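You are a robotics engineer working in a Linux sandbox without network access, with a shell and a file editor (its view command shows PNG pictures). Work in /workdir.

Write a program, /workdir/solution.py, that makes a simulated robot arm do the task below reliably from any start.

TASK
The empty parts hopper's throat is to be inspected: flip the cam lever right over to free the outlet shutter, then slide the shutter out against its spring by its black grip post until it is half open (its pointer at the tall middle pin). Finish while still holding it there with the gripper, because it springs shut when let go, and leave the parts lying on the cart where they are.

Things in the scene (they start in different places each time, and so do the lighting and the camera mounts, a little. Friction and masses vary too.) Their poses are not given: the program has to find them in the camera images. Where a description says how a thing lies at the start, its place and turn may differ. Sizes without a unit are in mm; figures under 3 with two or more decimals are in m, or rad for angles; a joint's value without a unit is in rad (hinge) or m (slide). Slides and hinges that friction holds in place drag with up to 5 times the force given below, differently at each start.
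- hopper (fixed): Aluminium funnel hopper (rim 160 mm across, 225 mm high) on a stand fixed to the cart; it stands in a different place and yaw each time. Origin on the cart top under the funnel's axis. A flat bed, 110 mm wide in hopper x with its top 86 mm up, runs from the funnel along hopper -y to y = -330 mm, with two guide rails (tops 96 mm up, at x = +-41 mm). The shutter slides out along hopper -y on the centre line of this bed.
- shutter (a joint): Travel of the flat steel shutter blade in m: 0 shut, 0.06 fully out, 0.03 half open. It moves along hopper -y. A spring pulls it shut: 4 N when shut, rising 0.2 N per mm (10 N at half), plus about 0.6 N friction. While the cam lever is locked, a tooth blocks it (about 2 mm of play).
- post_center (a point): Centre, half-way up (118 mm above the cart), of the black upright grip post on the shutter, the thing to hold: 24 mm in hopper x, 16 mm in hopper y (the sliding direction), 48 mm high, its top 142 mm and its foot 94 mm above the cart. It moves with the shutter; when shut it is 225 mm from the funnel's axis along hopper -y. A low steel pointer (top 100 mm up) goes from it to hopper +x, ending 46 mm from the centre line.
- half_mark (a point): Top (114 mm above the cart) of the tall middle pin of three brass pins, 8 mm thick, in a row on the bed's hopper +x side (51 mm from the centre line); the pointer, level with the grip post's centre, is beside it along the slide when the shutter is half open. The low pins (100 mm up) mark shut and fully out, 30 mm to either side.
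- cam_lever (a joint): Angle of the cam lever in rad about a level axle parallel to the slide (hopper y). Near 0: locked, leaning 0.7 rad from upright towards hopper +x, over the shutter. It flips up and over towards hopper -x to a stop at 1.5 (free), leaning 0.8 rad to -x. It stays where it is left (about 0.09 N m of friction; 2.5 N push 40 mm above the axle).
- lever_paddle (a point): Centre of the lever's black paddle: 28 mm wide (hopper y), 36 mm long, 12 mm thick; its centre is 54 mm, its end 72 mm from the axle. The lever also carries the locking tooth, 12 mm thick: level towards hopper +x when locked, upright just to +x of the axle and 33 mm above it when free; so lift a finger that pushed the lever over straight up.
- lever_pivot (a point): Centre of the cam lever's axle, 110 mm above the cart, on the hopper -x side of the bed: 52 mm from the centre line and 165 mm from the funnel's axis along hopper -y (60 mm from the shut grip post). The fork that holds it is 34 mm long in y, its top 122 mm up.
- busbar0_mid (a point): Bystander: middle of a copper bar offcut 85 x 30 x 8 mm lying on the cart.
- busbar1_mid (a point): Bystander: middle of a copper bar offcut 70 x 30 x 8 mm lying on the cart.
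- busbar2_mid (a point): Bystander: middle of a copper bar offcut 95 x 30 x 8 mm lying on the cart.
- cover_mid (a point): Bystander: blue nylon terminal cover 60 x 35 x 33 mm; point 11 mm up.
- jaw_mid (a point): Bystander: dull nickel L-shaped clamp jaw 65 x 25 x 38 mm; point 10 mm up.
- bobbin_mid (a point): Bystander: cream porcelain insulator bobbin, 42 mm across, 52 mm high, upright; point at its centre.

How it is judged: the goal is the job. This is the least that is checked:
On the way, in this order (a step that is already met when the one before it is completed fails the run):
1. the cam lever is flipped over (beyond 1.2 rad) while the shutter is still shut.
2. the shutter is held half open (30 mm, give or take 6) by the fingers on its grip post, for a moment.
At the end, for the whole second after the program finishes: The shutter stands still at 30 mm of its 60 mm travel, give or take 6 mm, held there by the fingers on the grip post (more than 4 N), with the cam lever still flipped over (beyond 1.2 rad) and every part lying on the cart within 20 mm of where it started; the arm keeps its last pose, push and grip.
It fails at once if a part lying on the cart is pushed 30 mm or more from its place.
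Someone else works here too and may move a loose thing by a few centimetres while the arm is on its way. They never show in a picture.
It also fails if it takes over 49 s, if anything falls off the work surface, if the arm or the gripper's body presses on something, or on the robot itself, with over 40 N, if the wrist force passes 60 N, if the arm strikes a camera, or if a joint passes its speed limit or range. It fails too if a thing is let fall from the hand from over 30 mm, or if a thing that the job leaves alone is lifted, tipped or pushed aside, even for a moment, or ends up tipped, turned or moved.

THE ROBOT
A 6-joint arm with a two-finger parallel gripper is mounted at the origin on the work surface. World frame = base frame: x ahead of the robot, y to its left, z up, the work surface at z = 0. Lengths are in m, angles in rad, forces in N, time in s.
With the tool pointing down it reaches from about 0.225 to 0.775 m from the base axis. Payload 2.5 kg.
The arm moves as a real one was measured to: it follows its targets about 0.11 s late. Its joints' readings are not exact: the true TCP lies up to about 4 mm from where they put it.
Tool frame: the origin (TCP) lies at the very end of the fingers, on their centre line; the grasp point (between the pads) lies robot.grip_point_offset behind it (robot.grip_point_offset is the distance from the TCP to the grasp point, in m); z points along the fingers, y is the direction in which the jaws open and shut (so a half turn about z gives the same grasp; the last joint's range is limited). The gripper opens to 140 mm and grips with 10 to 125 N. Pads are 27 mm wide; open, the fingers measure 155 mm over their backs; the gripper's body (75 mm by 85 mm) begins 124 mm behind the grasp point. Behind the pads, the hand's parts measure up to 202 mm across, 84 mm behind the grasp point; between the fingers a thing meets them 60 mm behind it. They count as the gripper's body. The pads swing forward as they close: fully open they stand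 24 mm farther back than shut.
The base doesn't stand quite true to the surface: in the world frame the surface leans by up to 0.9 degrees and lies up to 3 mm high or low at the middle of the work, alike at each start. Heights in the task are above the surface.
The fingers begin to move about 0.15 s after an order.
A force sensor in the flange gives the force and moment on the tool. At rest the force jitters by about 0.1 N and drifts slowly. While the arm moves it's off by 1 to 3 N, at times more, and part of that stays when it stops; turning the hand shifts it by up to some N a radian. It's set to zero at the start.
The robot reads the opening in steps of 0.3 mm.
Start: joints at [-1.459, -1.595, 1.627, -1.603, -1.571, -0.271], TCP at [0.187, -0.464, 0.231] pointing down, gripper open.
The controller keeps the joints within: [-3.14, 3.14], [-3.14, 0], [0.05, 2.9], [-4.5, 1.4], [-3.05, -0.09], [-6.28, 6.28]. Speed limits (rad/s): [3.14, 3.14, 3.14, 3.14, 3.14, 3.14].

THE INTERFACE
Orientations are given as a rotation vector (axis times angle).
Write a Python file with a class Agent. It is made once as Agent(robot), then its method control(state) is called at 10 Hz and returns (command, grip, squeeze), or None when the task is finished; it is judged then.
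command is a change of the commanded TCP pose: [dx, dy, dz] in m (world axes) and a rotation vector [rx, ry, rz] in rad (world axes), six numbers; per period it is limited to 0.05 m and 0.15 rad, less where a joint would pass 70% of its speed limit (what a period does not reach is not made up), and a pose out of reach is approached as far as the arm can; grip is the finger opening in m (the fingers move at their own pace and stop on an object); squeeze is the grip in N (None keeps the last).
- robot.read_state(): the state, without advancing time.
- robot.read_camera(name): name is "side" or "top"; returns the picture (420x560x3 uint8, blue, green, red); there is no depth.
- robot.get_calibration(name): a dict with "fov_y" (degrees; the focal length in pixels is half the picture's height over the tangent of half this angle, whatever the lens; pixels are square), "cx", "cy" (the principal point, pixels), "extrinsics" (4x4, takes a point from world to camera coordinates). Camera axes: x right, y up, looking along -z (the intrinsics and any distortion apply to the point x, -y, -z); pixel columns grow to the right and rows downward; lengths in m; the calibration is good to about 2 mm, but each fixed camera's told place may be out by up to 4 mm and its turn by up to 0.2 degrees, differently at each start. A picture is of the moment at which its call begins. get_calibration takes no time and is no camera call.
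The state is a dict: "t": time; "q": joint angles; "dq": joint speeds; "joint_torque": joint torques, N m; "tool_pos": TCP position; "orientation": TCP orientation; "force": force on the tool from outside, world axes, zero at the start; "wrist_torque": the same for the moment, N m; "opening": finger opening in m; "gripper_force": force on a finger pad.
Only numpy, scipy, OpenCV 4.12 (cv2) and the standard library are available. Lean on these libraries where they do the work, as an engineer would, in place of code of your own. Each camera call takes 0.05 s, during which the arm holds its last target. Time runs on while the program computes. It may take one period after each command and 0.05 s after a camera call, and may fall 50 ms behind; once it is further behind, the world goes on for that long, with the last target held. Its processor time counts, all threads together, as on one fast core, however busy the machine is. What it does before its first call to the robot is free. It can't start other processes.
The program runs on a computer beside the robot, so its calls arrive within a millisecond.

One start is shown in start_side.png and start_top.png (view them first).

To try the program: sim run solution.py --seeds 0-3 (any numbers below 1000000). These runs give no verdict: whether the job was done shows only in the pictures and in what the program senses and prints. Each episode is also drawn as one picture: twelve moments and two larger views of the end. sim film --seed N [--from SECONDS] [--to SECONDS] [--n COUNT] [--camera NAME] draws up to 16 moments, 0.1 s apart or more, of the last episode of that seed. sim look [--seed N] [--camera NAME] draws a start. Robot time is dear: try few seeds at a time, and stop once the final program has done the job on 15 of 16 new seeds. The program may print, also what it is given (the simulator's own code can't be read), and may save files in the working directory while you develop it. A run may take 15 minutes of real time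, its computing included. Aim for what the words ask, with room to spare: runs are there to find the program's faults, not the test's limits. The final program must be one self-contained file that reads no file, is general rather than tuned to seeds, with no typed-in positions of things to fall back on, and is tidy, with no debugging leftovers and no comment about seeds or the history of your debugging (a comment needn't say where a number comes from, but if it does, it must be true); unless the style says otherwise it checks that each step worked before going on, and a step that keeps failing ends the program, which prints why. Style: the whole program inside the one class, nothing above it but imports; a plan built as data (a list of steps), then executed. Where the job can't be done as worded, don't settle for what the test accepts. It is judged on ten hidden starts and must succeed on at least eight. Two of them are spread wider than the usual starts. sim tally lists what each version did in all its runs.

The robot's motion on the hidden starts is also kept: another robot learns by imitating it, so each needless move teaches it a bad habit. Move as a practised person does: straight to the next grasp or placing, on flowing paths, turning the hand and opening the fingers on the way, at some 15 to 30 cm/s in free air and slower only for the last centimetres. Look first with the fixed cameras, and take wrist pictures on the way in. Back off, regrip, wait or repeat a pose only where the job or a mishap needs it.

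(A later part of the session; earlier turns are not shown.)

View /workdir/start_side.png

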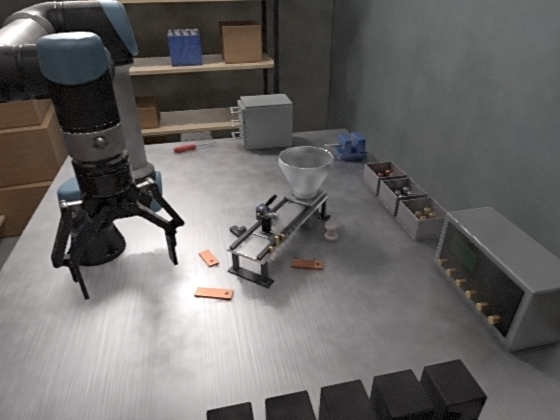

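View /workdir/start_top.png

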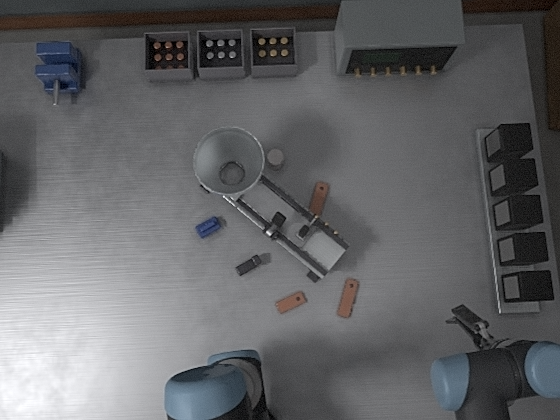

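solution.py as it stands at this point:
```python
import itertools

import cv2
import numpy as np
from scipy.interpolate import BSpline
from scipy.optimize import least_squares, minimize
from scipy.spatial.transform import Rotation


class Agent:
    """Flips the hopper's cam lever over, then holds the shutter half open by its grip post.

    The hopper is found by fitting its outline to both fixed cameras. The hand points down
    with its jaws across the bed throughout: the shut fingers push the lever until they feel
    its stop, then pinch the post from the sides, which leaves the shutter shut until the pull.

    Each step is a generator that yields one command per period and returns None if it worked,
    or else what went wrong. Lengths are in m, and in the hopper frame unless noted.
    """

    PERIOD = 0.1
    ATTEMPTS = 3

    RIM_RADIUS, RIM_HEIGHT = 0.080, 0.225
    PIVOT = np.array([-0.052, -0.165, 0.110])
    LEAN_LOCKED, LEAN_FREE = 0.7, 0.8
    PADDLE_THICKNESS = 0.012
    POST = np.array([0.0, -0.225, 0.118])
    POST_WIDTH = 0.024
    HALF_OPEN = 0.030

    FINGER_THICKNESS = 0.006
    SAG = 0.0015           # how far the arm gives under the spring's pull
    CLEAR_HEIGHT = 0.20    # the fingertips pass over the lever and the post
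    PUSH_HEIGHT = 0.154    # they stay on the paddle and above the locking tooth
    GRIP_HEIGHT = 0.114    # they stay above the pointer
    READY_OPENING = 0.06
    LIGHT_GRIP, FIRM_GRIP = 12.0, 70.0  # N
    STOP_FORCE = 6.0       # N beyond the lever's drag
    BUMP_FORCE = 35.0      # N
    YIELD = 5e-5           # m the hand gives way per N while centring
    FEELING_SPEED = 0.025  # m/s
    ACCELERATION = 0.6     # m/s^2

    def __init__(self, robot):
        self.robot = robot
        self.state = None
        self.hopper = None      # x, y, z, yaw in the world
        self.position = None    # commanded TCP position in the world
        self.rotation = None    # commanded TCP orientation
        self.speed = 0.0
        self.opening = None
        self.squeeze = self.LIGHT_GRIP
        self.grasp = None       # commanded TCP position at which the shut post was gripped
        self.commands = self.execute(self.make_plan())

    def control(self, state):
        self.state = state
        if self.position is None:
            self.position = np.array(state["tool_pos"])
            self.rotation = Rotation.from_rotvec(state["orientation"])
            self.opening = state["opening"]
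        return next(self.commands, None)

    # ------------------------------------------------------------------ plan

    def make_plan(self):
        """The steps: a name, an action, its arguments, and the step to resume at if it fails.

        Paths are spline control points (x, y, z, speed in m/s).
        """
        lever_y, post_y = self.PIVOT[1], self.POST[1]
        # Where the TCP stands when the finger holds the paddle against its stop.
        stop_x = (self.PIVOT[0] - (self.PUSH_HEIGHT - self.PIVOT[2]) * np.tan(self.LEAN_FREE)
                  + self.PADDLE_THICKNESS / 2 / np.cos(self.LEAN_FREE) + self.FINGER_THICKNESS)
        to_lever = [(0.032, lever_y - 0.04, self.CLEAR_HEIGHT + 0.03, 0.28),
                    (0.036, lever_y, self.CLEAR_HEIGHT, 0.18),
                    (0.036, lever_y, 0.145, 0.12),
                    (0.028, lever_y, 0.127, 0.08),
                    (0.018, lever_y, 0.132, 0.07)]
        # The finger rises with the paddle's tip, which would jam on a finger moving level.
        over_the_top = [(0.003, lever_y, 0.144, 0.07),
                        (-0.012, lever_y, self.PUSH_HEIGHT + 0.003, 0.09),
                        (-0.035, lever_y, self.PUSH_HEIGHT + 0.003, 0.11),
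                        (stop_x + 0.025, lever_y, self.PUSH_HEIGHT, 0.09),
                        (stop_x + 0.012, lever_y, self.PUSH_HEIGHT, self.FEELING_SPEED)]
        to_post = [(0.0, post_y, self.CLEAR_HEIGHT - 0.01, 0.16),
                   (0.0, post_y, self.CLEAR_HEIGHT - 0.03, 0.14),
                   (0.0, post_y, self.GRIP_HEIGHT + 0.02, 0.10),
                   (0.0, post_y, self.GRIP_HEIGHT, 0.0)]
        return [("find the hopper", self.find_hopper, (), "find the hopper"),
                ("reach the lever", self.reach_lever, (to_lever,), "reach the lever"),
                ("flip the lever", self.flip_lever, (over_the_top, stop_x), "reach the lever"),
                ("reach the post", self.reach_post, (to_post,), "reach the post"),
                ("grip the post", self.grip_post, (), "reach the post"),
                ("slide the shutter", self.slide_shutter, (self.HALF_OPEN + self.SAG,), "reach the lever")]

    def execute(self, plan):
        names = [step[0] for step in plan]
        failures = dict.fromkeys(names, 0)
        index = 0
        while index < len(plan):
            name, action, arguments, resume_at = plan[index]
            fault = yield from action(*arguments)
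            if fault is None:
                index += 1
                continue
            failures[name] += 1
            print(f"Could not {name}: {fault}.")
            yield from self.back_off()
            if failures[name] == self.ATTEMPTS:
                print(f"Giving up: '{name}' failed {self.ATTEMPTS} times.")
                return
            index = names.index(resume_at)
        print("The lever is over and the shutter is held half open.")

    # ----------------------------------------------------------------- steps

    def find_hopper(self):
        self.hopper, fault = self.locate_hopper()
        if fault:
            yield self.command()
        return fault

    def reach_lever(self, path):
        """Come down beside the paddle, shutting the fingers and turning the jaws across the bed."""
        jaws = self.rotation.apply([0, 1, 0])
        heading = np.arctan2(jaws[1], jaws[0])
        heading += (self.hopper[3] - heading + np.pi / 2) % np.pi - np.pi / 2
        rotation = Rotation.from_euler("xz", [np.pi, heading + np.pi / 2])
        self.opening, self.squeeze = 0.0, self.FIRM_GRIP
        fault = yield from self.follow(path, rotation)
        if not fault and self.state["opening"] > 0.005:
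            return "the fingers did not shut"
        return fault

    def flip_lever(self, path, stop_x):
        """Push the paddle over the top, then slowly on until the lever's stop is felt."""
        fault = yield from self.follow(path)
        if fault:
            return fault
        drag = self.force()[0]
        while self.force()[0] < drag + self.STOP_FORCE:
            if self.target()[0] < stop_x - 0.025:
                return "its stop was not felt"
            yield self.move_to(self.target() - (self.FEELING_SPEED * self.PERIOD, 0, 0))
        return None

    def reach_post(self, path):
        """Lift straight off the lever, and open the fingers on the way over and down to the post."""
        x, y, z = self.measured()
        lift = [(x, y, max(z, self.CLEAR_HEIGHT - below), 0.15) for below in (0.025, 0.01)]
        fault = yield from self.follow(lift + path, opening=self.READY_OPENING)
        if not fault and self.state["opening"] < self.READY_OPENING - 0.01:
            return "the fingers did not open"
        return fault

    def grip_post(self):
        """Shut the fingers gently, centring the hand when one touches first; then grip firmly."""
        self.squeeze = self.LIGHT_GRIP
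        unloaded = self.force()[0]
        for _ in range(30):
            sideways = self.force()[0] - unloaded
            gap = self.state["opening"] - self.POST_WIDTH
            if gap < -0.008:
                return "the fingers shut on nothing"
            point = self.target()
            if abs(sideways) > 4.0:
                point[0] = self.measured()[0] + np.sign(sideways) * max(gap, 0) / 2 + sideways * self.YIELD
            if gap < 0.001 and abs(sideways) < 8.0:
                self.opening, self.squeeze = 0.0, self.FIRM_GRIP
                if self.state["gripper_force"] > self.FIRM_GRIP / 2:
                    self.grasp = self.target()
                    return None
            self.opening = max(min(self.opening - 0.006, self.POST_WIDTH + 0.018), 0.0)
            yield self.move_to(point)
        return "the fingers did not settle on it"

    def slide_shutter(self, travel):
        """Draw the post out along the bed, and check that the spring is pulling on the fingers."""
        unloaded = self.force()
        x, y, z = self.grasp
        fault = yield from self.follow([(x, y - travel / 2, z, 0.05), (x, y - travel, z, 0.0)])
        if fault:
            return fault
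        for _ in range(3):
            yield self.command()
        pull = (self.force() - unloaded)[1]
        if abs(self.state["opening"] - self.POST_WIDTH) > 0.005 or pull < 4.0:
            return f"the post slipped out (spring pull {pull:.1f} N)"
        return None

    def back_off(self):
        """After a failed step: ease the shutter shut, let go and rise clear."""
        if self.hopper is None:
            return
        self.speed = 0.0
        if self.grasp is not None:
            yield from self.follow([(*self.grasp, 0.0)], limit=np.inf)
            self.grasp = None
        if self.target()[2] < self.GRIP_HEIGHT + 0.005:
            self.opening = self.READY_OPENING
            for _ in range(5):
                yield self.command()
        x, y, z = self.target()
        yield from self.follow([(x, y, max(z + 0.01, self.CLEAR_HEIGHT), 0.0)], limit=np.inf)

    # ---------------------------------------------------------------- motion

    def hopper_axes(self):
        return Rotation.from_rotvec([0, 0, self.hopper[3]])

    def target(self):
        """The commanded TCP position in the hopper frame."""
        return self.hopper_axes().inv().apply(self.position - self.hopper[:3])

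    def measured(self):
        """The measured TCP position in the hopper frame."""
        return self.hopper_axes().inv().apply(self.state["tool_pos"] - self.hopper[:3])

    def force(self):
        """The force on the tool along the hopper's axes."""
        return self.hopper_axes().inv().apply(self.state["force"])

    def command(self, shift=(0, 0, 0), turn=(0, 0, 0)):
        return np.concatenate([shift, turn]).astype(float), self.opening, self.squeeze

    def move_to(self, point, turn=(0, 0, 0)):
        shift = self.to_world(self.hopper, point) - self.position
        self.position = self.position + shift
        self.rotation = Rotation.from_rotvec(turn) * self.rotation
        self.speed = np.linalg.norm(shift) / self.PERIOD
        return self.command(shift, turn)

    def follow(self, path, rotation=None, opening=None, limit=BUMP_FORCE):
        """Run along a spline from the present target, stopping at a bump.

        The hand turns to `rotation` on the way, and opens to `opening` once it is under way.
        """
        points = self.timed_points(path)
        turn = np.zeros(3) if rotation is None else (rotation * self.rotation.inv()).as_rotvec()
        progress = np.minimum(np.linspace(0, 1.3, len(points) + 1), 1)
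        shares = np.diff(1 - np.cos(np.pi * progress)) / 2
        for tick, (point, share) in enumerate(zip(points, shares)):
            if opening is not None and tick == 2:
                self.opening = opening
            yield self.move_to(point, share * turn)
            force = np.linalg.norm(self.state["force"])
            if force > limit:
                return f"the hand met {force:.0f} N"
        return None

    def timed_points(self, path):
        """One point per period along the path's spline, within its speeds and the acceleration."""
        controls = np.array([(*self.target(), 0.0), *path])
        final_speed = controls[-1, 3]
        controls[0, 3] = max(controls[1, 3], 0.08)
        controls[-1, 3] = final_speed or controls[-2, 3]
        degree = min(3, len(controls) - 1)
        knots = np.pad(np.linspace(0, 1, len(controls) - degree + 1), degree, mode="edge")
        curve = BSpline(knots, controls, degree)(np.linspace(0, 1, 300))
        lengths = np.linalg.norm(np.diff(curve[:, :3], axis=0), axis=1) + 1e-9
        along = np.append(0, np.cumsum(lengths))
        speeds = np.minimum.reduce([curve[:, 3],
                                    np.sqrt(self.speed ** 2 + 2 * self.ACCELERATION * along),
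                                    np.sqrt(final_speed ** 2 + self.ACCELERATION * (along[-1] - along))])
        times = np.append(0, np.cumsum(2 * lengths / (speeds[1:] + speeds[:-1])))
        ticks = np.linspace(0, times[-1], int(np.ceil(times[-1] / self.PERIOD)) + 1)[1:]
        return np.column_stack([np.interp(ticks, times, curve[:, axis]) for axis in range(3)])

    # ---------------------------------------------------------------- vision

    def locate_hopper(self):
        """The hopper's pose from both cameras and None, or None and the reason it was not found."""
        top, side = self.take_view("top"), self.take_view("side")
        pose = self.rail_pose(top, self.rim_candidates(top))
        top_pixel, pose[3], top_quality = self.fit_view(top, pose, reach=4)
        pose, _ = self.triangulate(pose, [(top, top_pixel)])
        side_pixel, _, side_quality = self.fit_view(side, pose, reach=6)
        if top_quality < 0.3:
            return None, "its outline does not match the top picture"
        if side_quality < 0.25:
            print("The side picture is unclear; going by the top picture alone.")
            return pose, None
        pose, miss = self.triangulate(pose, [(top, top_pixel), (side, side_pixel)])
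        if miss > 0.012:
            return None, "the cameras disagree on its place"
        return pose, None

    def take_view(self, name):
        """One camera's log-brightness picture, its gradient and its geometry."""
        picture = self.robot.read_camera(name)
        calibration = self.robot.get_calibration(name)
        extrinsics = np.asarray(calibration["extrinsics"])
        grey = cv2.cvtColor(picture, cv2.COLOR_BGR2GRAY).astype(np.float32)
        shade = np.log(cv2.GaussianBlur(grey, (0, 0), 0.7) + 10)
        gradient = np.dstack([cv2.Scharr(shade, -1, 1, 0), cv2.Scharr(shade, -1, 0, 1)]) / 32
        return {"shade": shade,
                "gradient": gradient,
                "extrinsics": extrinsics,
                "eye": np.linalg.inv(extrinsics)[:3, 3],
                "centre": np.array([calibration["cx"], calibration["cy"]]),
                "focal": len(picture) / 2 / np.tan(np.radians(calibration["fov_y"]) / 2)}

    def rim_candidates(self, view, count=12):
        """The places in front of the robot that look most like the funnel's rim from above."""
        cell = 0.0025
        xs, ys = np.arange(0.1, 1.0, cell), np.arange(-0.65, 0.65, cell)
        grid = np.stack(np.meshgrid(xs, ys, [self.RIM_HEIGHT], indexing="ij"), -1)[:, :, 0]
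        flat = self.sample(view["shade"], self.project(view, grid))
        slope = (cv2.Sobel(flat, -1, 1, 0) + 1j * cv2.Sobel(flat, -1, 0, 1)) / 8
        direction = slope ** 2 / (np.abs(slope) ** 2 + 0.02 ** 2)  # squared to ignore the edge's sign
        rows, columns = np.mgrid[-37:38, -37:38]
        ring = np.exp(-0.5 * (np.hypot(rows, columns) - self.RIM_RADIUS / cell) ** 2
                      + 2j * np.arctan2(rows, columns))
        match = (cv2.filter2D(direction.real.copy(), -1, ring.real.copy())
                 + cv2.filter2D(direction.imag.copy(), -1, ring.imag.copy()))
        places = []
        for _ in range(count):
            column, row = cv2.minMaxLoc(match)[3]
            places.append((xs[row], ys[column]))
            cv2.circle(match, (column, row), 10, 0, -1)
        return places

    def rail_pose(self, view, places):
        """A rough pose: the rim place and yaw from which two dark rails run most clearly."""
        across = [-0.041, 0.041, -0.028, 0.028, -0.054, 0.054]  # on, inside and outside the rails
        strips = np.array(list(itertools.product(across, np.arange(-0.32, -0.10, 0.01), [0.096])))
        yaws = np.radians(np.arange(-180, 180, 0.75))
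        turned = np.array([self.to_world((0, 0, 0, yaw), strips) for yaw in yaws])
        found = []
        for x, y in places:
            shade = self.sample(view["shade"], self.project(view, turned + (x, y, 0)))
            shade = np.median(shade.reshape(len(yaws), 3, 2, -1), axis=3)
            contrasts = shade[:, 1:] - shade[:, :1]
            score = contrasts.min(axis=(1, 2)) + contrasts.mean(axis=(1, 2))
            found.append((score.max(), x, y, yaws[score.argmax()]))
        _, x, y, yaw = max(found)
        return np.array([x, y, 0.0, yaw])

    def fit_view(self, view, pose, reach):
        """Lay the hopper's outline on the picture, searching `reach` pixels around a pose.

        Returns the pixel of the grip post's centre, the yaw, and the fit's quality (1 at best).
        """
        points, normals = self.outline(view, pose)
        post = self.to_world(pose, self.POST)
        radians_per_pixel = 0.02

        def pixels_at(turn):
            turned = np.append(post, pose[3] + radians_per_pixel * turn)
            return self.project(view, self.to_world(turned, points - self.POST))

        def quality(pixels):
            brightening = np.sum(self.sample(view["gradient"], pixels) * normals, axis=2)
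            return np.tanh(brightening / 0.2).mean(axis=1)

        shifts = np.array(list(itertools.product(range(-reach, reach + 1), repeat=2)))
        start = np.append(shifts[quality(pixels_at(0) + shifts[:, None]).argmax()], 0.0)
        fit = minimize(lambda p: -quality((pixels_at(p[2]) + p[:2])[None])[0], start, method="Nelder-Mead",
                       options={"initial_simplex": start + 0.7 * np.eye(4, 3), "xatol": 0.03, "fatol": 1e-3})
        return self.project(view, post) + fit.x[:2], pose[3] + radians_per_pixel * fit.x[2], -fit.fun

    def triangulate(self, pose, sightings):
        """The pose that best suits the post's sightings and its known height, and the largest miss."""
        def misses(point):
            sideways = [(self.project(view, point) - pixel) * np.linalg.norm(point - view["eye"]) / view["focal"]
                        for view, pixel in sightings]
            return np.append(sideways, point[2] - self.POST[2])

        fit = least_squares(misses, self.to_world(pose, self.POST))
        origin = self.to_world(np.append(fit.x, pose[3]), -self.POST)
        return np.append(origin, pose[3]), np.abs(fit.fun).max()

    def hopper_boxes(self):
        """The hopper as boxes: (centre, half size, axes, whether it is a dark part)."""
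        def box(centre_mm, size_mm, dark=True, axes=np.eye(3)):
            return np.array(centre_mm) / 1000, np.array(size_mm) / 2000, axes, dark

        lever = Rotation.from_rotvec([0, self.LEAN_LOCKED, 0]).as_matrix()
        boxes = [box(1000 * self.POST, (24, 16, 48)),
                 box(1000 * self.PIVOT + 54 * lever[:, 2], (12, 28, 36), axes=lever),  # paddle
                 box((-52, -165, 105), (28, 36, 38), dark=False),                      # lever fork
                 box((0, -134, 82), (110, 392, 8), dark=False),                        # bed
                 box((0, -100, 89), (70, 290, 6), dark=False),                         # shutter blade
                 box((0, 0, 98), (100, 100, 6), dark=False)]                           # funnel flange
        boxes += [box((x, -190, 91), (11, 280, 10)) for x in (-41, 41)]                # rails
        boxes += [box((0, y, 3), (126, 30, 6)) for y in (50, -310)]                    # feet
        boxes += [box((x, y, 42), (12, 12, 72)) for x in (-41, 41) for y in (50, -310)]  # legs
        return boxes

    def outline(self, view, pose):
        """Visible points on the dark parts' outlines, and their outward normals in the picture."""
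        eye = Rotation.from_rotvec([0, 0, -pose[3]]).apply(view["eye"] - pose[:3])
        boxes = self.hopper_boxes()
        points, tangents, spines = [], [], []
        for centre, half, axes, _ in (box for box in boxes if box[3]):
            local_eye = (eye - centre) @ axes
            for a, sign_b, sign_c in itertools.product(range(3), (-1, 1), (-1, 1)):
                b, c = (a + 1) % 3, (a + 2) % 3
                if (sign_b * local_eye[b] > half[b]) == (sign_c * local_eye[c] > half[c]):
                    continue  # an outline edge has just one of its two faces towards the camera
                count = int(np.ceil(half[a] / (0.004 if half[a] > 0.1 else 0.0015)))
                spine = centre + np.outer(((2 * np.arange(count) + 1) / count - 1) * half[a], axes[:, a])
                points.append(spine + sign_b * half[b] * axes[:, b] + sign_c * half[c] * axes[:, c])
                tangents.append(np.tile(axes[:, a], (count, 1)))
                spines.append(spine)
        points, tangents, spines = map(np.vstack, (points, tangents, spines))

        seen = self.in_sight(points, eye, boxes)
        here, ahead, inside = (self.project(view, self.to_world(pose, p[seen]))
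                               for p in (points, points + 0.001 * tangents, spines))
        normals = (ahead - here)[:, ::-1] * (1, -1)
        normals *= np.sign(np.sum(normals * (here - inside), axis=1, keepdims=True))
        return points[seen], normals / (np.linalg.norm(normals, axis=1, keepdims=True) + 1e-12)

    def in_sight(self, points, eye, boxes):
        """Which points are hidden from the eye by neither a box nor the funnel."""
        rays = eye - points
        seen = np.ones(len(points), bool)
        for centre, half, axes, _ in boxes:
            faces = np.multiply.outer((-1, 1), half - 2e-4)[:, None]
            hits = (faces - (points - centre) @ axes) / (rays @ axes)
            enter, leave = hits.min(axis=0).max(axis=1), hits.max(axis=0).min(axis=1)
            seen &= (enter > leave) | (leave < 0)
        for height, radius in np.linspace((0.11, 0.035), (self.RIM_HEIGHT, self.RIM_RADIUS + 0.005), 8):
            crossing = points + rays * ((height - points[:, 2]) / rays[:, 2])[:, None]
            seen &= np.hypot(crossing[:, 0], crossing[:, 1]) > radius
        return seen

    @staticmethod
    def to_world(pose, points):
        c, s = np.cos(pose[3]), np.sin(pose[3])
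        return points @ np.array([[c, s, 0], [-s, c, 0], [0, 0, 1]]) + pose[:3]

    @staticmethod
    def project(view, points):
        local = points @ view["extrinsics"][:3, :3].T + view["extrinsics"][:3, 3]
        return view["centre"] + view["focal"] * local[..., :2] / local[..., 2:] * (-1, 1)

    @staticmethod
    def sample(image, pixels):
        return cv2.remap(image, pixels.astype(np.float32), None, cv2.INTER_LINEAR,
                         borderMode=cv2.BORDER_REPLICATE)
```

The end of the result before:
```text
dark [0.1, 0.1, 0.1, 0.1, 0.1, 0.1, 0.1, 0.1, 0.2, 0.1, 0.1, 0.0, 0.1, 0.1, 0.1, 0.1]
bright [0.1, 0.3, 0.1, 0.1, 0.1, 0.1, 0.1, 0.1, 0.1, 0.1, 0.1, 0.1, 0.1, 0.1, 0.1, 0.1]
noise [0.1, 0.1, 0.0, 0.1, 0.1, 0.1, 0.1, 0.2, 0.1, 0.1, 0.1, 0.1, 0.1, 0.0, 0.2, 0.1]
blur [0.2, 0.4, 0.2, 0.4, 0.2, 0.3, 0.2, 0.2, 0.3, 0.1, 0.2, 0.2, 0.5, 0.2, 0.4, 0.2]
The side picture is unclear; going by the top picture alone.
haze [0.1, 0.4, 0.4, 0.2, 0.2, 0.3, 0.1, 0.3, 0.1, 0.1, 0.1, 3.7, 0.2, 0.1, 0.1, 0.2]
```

```bash
cd /workdir; python3 - <<'E'
s=open('solution.py').read()
s=s.replace('''N)"
        return None
''','''N)"
        print(f"Shutter drawn out {1000 * (y - self.measured()[1]):.1f} mm against {pull:.1f} N.")
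        return None
''')
s=s.replace('''self.PERIOD, 0, 0))
        return None
''','''self.PERIOD, 0, 0))
        print(f"Lever stop felt {1000 * (stop_x - self.measured()[0]):+.1f} mm from where it was expected.")
        return None
''')
open('solution.py','w').write(s)
E
sim run solution.py --seeds 100-105
```

```text
seed 100: ran (10.32 s, 0.12 s of it while the program computed)
  peaks (forces smoothed over 0.04 s; joint_speed as a share of its limit): {'wrist_N': 12.71, 'joint_speed': 0.34}
  printed:
    Lever stop felt +4.3 mm from where it was expected.
    Shutter drawn out 30.0 mm against 11.6 N.
    The lever is over and the shutter is held half open.
seed 101: ran (10.51 s, 0.11 s of it while the program computed)
  peaks (forces smoothed over 0.04 s; joint_speed as a share of its limit): {'wrist_N': 21.71, 'joint_speed': 0.23}
  printed:
    Lever stop felt +5.8 mm from where it was expected.
    Shutter drawn out 30.2 mm against 11.0 N.
    The lever is over and the shutter is held half open.
seed 102: ran (10.12 s, 0.12 s of it while the program computed)
  peaks (forces smoothed over 0.04 s; joint_speed as a share of its limit): {'wrist_N': 27.16, 'joint_speed': 0.3}
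  printed:
    Lever stop felt +5.7 mm from where it was expected.
    Shutter drawn out 30.4 mm against 10.0 N.
    The lever is over and the shutter is held half open.
seed 103: ran (10.22 s, 0.12 s of it while the program computed)
  peaks (forces smoothed over 0.04 s; joint_speed as a share of its limit): {'wrist_N': 18.32, 'joint_speed': 0.28}
  printed:
    Lever stop felt +3.6 mm from where it was expected.
    Shutter drawn out 30.0 mm against 9.6 N.
    The lever is over and the shutter is held half open.
seed 104: ran (10.3 s, 0.1 s of it while the program computed)
  peaks (forces smoothed over 0.04 s; joint_speed as a share of its limit): {'wrist_N': 21.85, 'joint_speed': 0.29}
  printed:
    Lever stop felt +0.6 mm from where it was expected.
    Shutter drawn out 30.0 mm against 10.6 N.
    The lever is over and the shutter is held half open.
seed 105: ran (10.99 s, 0.09 s of it while the program computed)
  peaks (forces smoothed over 0.04 s; joint_speed as a share of its limit): {'wrist_N': 25.09, 'joint_speed': 0.26}
  printed:
    Lever stop felt +8.1 mm from where it was expected.
    Shutter drawn out 29.9 mm against 10.7 N.
    The lever is over and the shutter is held half open.
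seed 100 drawn, picture: /workdir/pics/film_26_100.png
seed 101 drawn, picture: /workdir/pics/film_26_101.png
seed 102 drawn, picture: /workdir/pics/film_26_102.png
seed 103 drawn, picture: /workdir/pics/film_26_103.png
seed 104 drawn, picture: /workdir/pics/film_26_104.png
seed 105 drawn, picture: /workdir/pics/film_26_105.png
6 run
```

```bash
cd /workdir; cat > dev/ends.py <<'E'
import sys,glob,cv2,numpy as np
T=[]
for s in sys.argv[1:]:
    im=cv2.imread(glob.glob('pics/film_*_%s.png'%s)[0])[675+90:675+330,600+190:600+430].astype(float)
    im=np.clip((im/np.percentile(im,99))**.7*255,0,255).astype(np.uint8)
    im=cv2.resize(im,None,fx=2.3,fy=2.3,interpolation=cv2.INTER_CUBIC);cv2.putText(im,s,(5,25),0,.8,(0,255,255),2);T.append(im)
while len(T)%3:T.append(0*T[0])
cv2.imwrite('dev/z.png',np.vstack([np.hstack(T[i:i+3]) for i in range(0,len(T),3)]))
E
python3 dev/ends.py 100 101 102 103 104 105
```

View /workdir/dev/z.png

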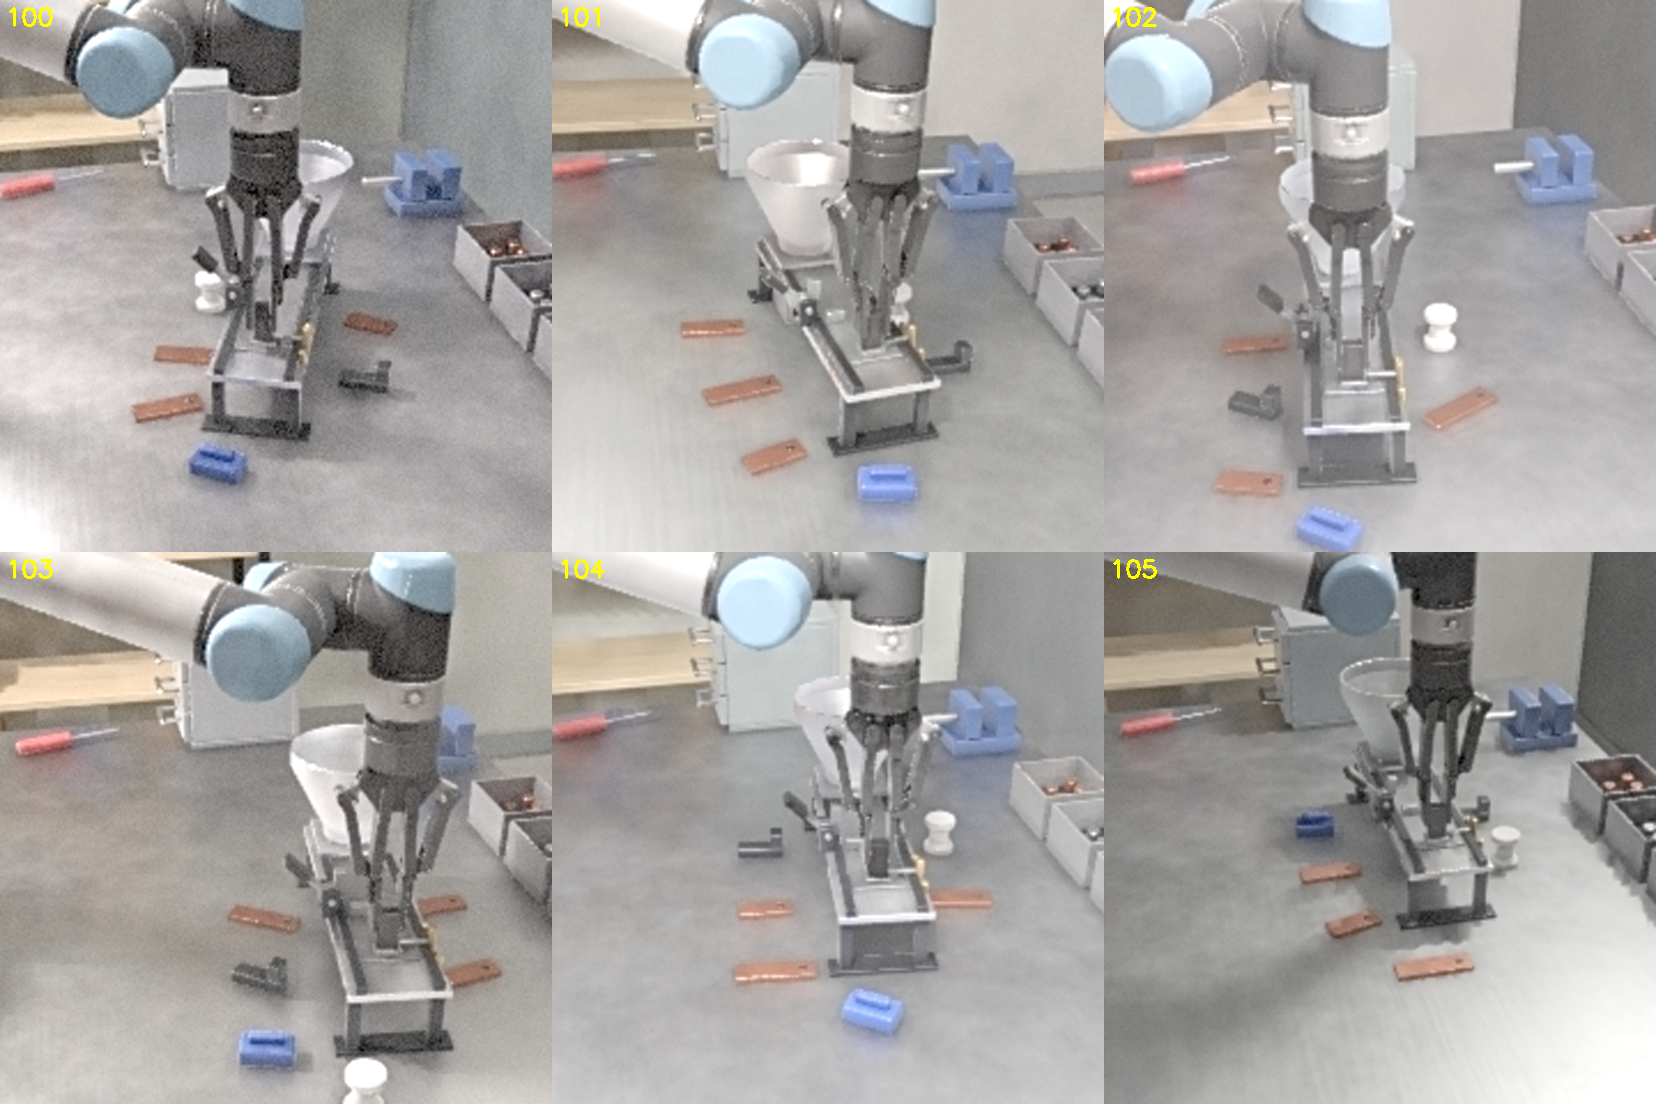

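```bash
cd /workdir; cat > dev/inject.py <<'E'

_B=Agent
class Agent(_B):
    def locate_hopper(s):
        p,f=super().locate_hopper(); p[:3]+=(0.006,0.006,0.003); return p,f
    def make_plan(s):
        def once(act):
            n=[0]
            def g(*a):
                f=yield from act(*a); n[0]+=1
                return f or ("injected" if n[0]==1 else None)
            return g
        return [(n,once(a) if n.split()[0] in('flip','grip','slide') else a,b,c) for n,a,b,c in super().make_plan()]
E
cat solution.py dev/inject.py > dev/logged.py; sim run dev/logged.py --seeds 105-105; sim run solution.py --seeds 106-110
```

```text
seed 105: ran (29.39 s, 0.09 s of it while the program computed)
  peaks (forces smoothed over 0.04 s; joint_speed as a share of its limit): {'wrist_N': 27.5, 'joint_speed': 0.28}
  printed:
    Lever stop felt +16.3 mm from where it was expected.
    Could not flip the lever: injected.
    Lever stop felt +14.9 mm from where it was expected.
    Could not grip the post: injected.
    Shutter drawn out 30.0 mm against 10.1 N.
    Could not slide the shutter: injected.
    Lever stop felt +14.9 mm from where it was expected.
    Shutter drawn out 30.0 mm against 10.0 N.
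    The lever is over and the shutter is held half open.
seed 105 drawn, picture: /workdir/pics/film_27_105.png
1 run
seed 106: ran (10.71 s, 0.11 s of it while the program computed)
  peaks (forces smoothed over 0.04 s; joint_speed as a share of its limit): {'wrist_N': 21.81, 'joint_speed': 0.27}
  printed:
    Lever stop felt +5.8 mm from where it was expected.
    Shutter drawn out 29.9 mm against 10.7 N.
    The lever is over and the shutter is held half open.
seed 107: ran (10.41 s, 0.11 s of it while the program computed)
  peaks (forces smoothed over 0.04 s; joint_speed as a share of its limit): {'wrist_N': 21.9, 'joint_speed': 0.2}
  printed:
    Lever stop felt +1.3 mm from where it was expected.
    Shutter drawn out 30.7 mm against 9.8 N.
    The lever is over and the shutter is held half open.
seed 108: ran (10.21 s, 0.11 s of it while the program computed)
  peaks (forces smoothed over 0.04 s; joint_speed as a share of its limit): {'wrist_N': 15.79, 'joint_speed': 0.21}
  printed:
    Lever stop felt +6.9 mm from where it was expected.
    Shutter drawn out 30.4 mm against 8.8 N.
    The lever is over and the shutter is held half open.
seed 109: ran (10.31 s, 0.11 s of it while the program computed)
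  peaks (forces smoothed over 0.04 s; joint_speed as a share of its limit): {'wrist_N': 19.45, 'joint_speed': 0.35}
  printed:
    Lever stop felt +8.4 mm from where it was expected.
    Shutter drawn out 30.1 mm against 11.5 N.
    The lever is over and the shutter is held half open.
seed 110: ran (10.19 s, 0.09 s of it while the program computed)
  peaks (forces smoothed over 0.04 s; joint_speed as a share of its limit): {'wrist_N': 15.43, 'joint_speed': 0.28}
  printed:
    Lever stop felt +1.8 mm from where it was expected.
    Shutter drawn out 30.1 mm against 10.0 N.
    The lever is over and the shutter is held half open.
seed 106 drawn, picture: /workdir/pics/film_32_106.png
seed 107 drawn, picture: /workdir/pics/film_32_107.png
seed 108 drawn, picture: /workdir/pics/film_32_108.png
seed 109 drawn, picture: /workdir/pics/film_32_109.png
seed 110 drawn, picture: /workdir/pics/film_32_110.png
5 run
```

```bash
cd /workdir; sim run solution.py --seeds 111-115; python3 dev/ends.py 106 107 108 109 110 111 112 113 114 115; sim tally; sed -n 1,215p solution.py
```

View /workdir/dev/z.png

```text
seed 111: ran (9.9 s, 0.1 s of it while the program computed)
  peaks (forces smoothed over 0.04 s; joint_speed as a share of its limit): {'wrist_N': 26.43, 'joint_speed': 0.36}
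  printed:
    Lever stop felt +9.0 mm from where it was expected.
    Shutter drawn out 30.3 mm against 9.5 N.
    The lever is over and the shutter is held half open.
seed 112: ran (10.01 s, 0.11 s of it while the program computed)
  peaks (forces smoothed over 0.04 s; joint_speed as a share of its limit): {'wrist_N': 12.32, 'joint_speed': 0.4}
  printed:
    Lever stop felt +1.8 mm from where it was expected.
    Shutter drawn out 30.1 mm against 11.8 N.
    The lever is over and the shutter is held half open.
seed 113: ran (10.8 s, 0.1 s of it while the program computed)
  peaks (forces smoothed over 0.04 s; joint_speed as a share of its limit): {'wrist_N': 24.45, 'joint_speed': 0.21}
  printed:
    Lever stop felt +8.0 mm from where it was expected.
    Shutter drawn out 30.6 mm against 8.8 N.
    The lever is over and the shutter is held half open.
seed 114: ran (9.99 s, 0.09 s of it while the program computed)
  peaks (forces smoothed over 0.04 s; joint_speed as a share of its limit): {'wrist_N': 16.11, 'joint_speed': 0.25}
  printed:
    Lever stop felt +6.5 mm from where it was expected.
    Shutter drawn out 30.3 mm against 9.6 N.
    The lever is over and the shutter is held half open.
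seed 115: ran (10.19 s, 0.09 s of it while the program computed)
  peaks (forces smoothed over 0.04 s; joint_speed as a share of its limit): {'wrist_N': 18.98, 'joint_speed': 0.28}
  printed:
    Lever stop felt +4.1 mm from where it was expected.
    Shutter drawn out 30.1 mm against 8.9 N.
    The lever is over and the shutter is held half open.
seed 111 drawn, picture: /workdir/pics/film_37_111.png
seed 112 drawn, picture: /workdir/pics/film_37_112.png
seed 113 drawn, picture: /workdir/pics/film_37_113.png
seed 114 drawn, picture: /workdir/pics/film_37_114.png
seed 115 drawn, picture: /workdir/pics/film_37_115.png
5 run
version 1, dev/cap.py: 16 runs, on seeds 0-15; peak wrist force 0 N, highest fall 0 mm, largest shift of a thing to be left alone 0 mm
version 2, dev/logged.py: 1 runs, on seeds 0; peak wrist force 27 N, highest fall 0 mm, largest shift of a thing to be left alone 0 mm
version 3, dev/logged.py: 3 runs, on seeds 7-9; peak wrist force 21 N, highest fall 0 mm, largest shift of a thing to be left alone 0 mm
version 4, solution.py as it stands: 16 runs, on seeds 100-115; peak wrist force 27 N, highest fall 0 mm, largest shift of a thing to be left alone 0 mm
version 5, dev/logged.py: 1 runs, on seeds 105; peak wrist force 28 N, highest fall 0 mm, largest shift of a thing to be left alone 0 mm
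import itertools

import cv2
import numpy as np
from scipy.interpolate import BSpline
from scipy.optimize import least_squares, minimize
from scipy.spatial.transform import Rotation


class Agent:
    """Flips the hopper's cam lever over, then holds the shutter half open by its grip post.

    The hopper is found by fitting its outline to both fixed cameras. The hand points down
    with its jaws across the bed throughout: the shut fingers push the lever until they feel
    its stop, then pinch the post from the sides, which leaves the shutter shut until the pull.

    Each step is a generator that yields one command per period and returns None if it worked,
    or else what went wrong. Lengths are in m, and in the hopper frame unless noted.
    """

    PERIOD = 0.1
    ATTEMPTS = 3

    RIM_RADIUS, RIM_HEIGHT = 0.080, 0.225
    PIVOT = np.array([-0.052, -0.165, 0.110])
    LEAN_LOCKED, LEAN_FREE = 0.7, 0.8
    PADDLE_THICKNESS = 0.012
    POST = np.array([0.0, -0.225, 0.118])
    POST_WIDTH = 0.024
    HALF_OPEN = 0.030

    FINGER_THICKNESS = 0.006
    SAG = 0.0015           # how far the arm gives under the spring's pull
    CLEAR_HEIGHT = 0.20    # the fingertips pass over the lever and the post
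    PUSH_HEIGHT = 0.154    # they stay on the paddle and above the locking tooth
    GRIP_HEIGHT = 0.114    # they stay above the pointer
    READY_OPENING = 0.06
    LIGHT_GRIP, FIRM_GRIP = 12.0, 70.0  # N
    STOP_FORCE = 6.0       # N beyond the lever's drag
    BUMP_FORCE = 35.0      # N
    YIELD = 5e-5           # m the hand gives way per N while centring
    FEELING_SPEED = 0.025  # m/s
    ACCELERATION = 0.6     # m/s^2

    def __init__(self, robot):
        self.robot = robot
        self.state = None
        self.hopper = None      # x, y, z, yaw in the world
        self.position = None    # commanded TCP position in the world
        self.rotation = None    # commanded TCP orientation
        self.speed = 0.0
        self.opening = None
        self.squeeze = self.LIGHT_GRIP
        self.grasp = None       # commanded TCP position at which the shut post was gripped
        self.commands = self.execute(self.make_plan())

    def control(self, state):
        self.state = state
        if self.position is None:
            self.position = np.array(state["tool_pos"])
            self.rotation = Rotation.from_rotvec(state["orientation"])
            self.opening = state["opening"]
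        return next(self.commands, None)

    # ------------------------------------------------------------------ plan

    def make_plan(self):
        """The steps: a name, an action, its arguments, and the step to resume at if it fails.

        Paths are spline control points (x, y, z, speed in m/s).
        """
        lever_y, post_y = self.PIVOT[1], self.POST[1]
        # Where the TCP stands when the finger holds the paddle against its stop.
        stop_x = (self.PIVOT[0] - (self.PUSH_HEIGHT - self.PIVOT[2]) * np.tan(self.LEAN_FREE)
                  + self.PADDLE_THICKNESS / 2 / np.cos(self.LEAN_FREE) + self.FINGER_THICKNESS)
        to_lever = [(0.032, lever_y - 0.04, self.CLEAR_HEIGHT + 0.03, 0.28),
                    (0.036, lever_y, self.CLEAR_HEIGHT, 0.18),
                    (0.036, lever_y, 0.145, 0.12),
                    (0.028, lever_y, 0.127, 0.08),
                    (0.018, lever_y, 0.132, 0.07)]
        # The finger rises with the paddle's tip, which would jam on a finger moving level.
        over_the_top = [(0.003, lever_y, 0.144, 0.07),
                        (-0.012, lever_y, self.PUSH_HEIGHT + 0.003, 0.09),
                        (-0.035, lever_y, self.PUSH_HEIGHT + 0.003, 0.11),
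                        (stop_x + 0.025, lever_y, self.PUSH_HEIGHT, 0.09),
                        (stop_x + 0.012, lever_y, self.PUSH_HEIGHT, self.FEELING_SPEED)]
        to_post = [(0.0, post_y, self.CLEAR_HEIGHT - 0.01, 0.16),
                   (0.0, post_y, self.CLEAR_HEIGHT - 0.03, 0.14),
                   (0.0, post_y, self.GRIP_HEIGHT + 0.02, 0.10),
                   (0.0, post_y, self.GRIP_HEIGHT, 0.0)]
        return [("find the hopper", self.find_hopper, (), "find the hopper"),
                ("reach the lever", self.reach_lever, (to_lever,), "reach the lever"),
                ("flip the lever", self.flip_lever, (over_the_top, stop_x), "reach the lever"),
                ("reach the post", self.reach_post, (to_post,), "reach the post"),
                ("grip the post", self.grip_post, (), "reach the post"),
                ("slide the shutter", self.slide_shutter, (self.HALF_OPEN + self.SAG,), "reach the lever")]

    def execute(self, plan):
        names = [step[0] for step in plan]
        failures = dict.fromkeys(names, 0)
        index = 0
        while index < len(plan):
            name, action, arguments, resume_at = plan[index]
            fault = yield from action(*arguments)
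            if fault is None:
                index += 1
                continue
            failures[name] += 1
            print(f"Could not {name}: {fault}.")
            yield from self.back_off()
            if failures[name] == self.ATTEMPTS:
                print(f"Giving up: '{name}' failed {self.ATTEMPTS} times.")
                return
            index = names.index(resume_at)
        print("The lever is over and the shutter is held half open.")

    # ----------------------------------------------------------------- steps

    def find_hopper(self):
        self.hopper, fault = self.locate_hopper()
        if fault:
            yield self.command()
        return fault

    def reach_lever(self, path):
        """Come down beside the paddle, shutting the fingers and turning the jaws across the bed."""
        jaws = self.rotation.apply([0, 1, 0])
        heading = np.arctan2(jaws[1], jaws[0])
        heading += (self.hopper[3] - heading + np.pi / 2) % np.pi - np.pi / 2
        rotation = Rotation.from_euler("xz", [np.pi, heading + np.pi / 2])
        self.opening, self.squeeze = 0.0, self.FIRM_GRIP
        fault = yield from self.follow(path, rotation)
        if not fault and self.state["opening"] > 0.005:
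            return "the fingers did not shut"
        return fault

    def flip_lever(self, path, stop_x):
        """Push the paddle over the top, then slowly on until the lever's stop is felt."""
        fault = yield from self.follow(path)
        if fault:
            return fault
        drag = self.force()[0]
        while self.force()[0] < drag + self.STOP_FORCE:
            if self.target()[0] < stop_x - 0.025:
                return "its stop was not felt"
            yield self.move_to(self.target() - (self.FEELING_SPEED * self.PERIOD, 0, 0))
        print(f"Lever stop felt {1000 * (stop_x - self.measured()[0]):+.1f} mm from where it was expected.")
        return None

    def reach_post(self, path):
        """Lift straight off the lever, and open the fingers on the way over and down to the post."""
        x, y, z = self.measured()
        lift = [(x, y, max(z, self.CLEAR_HEIGHT - below), 0.15) for below in (0.025, 0.01)]
        fault = yield from self.follow(lift + path, opening=self.READY_OPENING)
        if not fault and self.state["opening"] < self.READY_OPENING - 0.01:
            return "the fingers did not open"
        return fault

    def grip_post(self):
        """Shut the fingers gently, centring the hand when one touches first; then grip firmly."""
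        self.squeeze = self.LIGHT_GRIP
        unloaded = self.force()[0]
        for _ in range(30):
            sideways = self.force()[0] - unloaded
            gap = self.state["opening"] - self.POST_WIDTH
            if gap < -0.008:
                return "the fingers shut on nothing"
            point = self.target()
            if abs(sideways) > 4.0:
                point[0] = self.measured()[0] + np.sign(sideways) * max(gap, 0) / 2 + sideways * self.YIELD
            if gap < 0.001 and abs(sideways) < 8.0:
                self.opening, self.squeeze = 0.0, self.FIRM_GRIP
                if self.state["gripper_force"] > self.FIRM_GRIP / 2:
                    self.grasp = self.target()
                    return None
            self.opening = max(min(self.opening - 0.006, self.POST_WIDTH + 0.018), 0.0)
            yield self.move_to(point)
        return "the fingers did not settle on it"

    def slide_shutter(self, travel):
        """Draw the post out along the bed, and check that the spring is pulling on the fingers."""
        unloaded = self.force()
        x, y, z = self.grasp
        fault = yield from self.follow([(x, y - travel / 2, z, 0.05), (x, y - travel, z, 0.0)])
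        if fault:
            return fault
        for _ in range(3):
            yield self.command()
        pull = (self.force() - unloaded)[1]
        if abs(self.state["opening"] - self.POST_WIDTH) > 0.005 or pull < 4.0:
            return f"the post slipped out (spring pull {pull:.1f} N)"
        print(f"Shutter drawn out {1000 * (y - self.measured()[1]):.1f} mm against {pull:.1f} N.")
        return None

    def back_off(self):
        """After a failed step: ease the shutter shut, let go and rise clear."""
        if self.hopper is None:
            return
        self.speed = 0.0
        if self.grasp is not None:
            yield from self.follow([(*self.grasp, 0.0)], limit=np.inf)
            self.grasp = None
        if self.target()[2] < self.GRIP_HEIGHT + 0.005:
            self.opening = self.READY_OPENING
            for _ in range(5):
                yield self.command()
        x, y, z = self.target()
        yield from self.follow([(x, y, max(z + 0.01, self.CLEAR_HEIGHT), 0.0)], limit=np.inf)

    # ---------------------------------------------------------------- motion

    def hopper_axes(self):
        return Rotation.from_rotvec([0, 0, self.hopper[3]])

    def target(self):
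```

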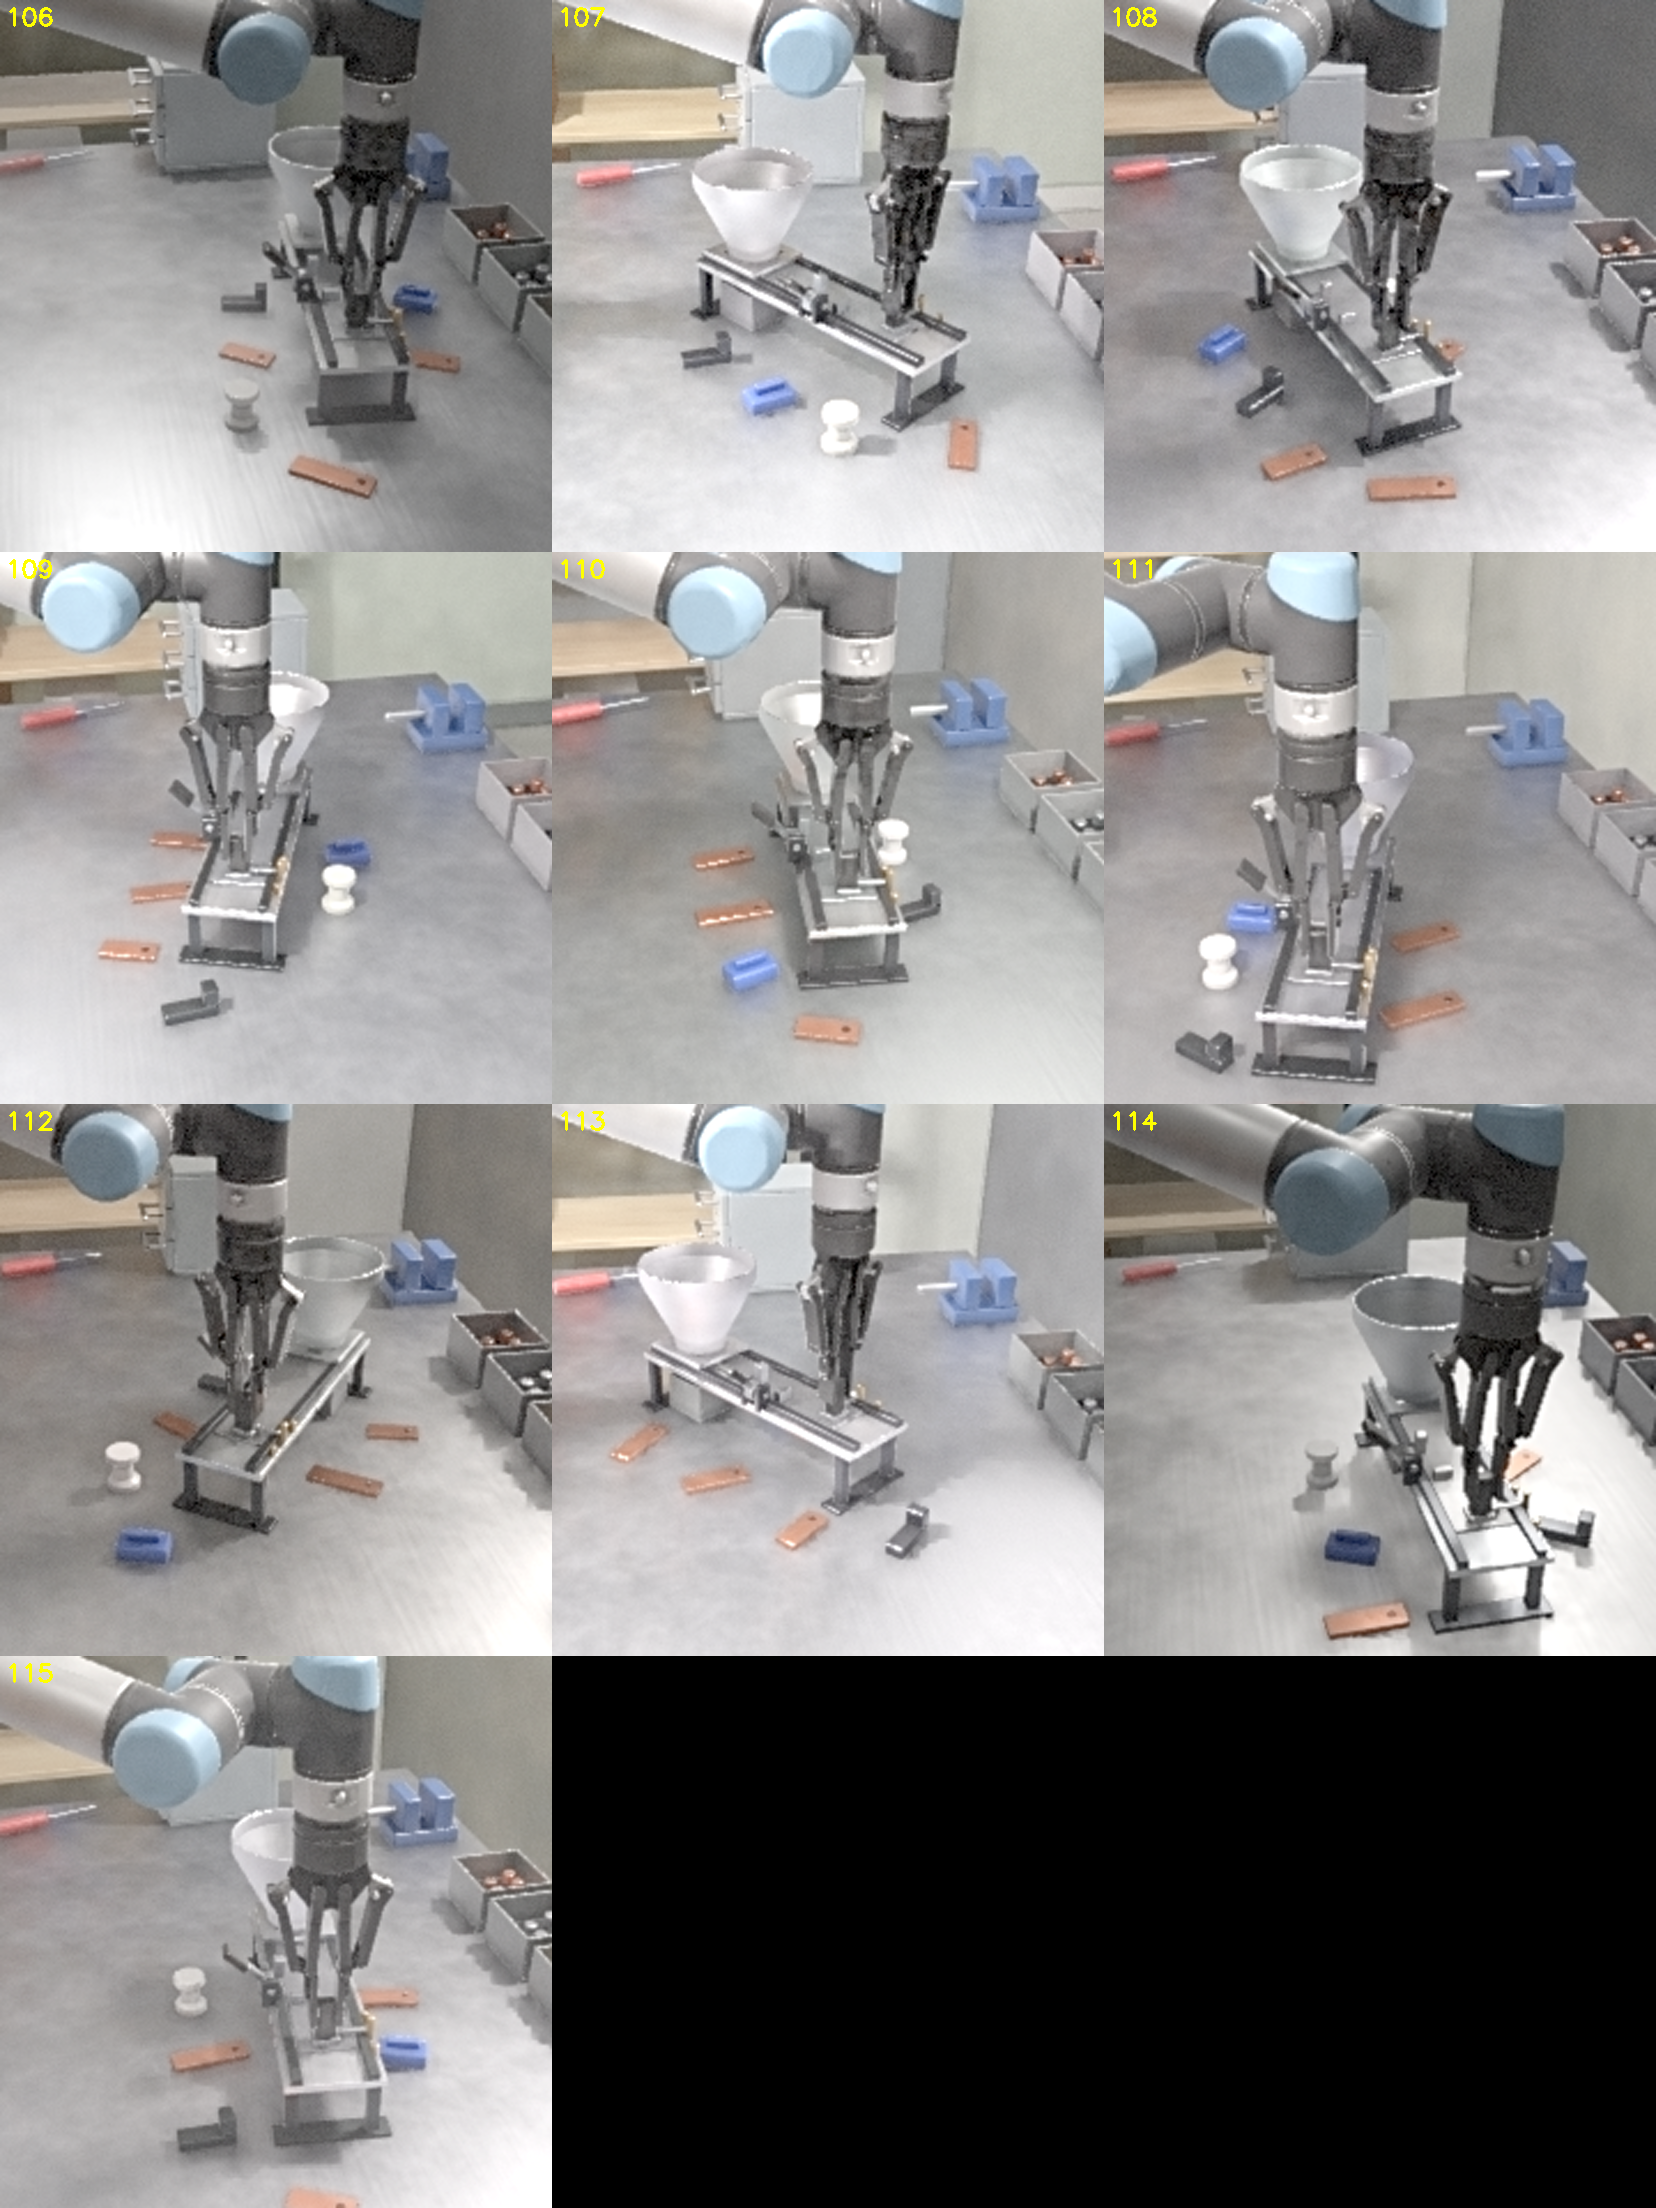

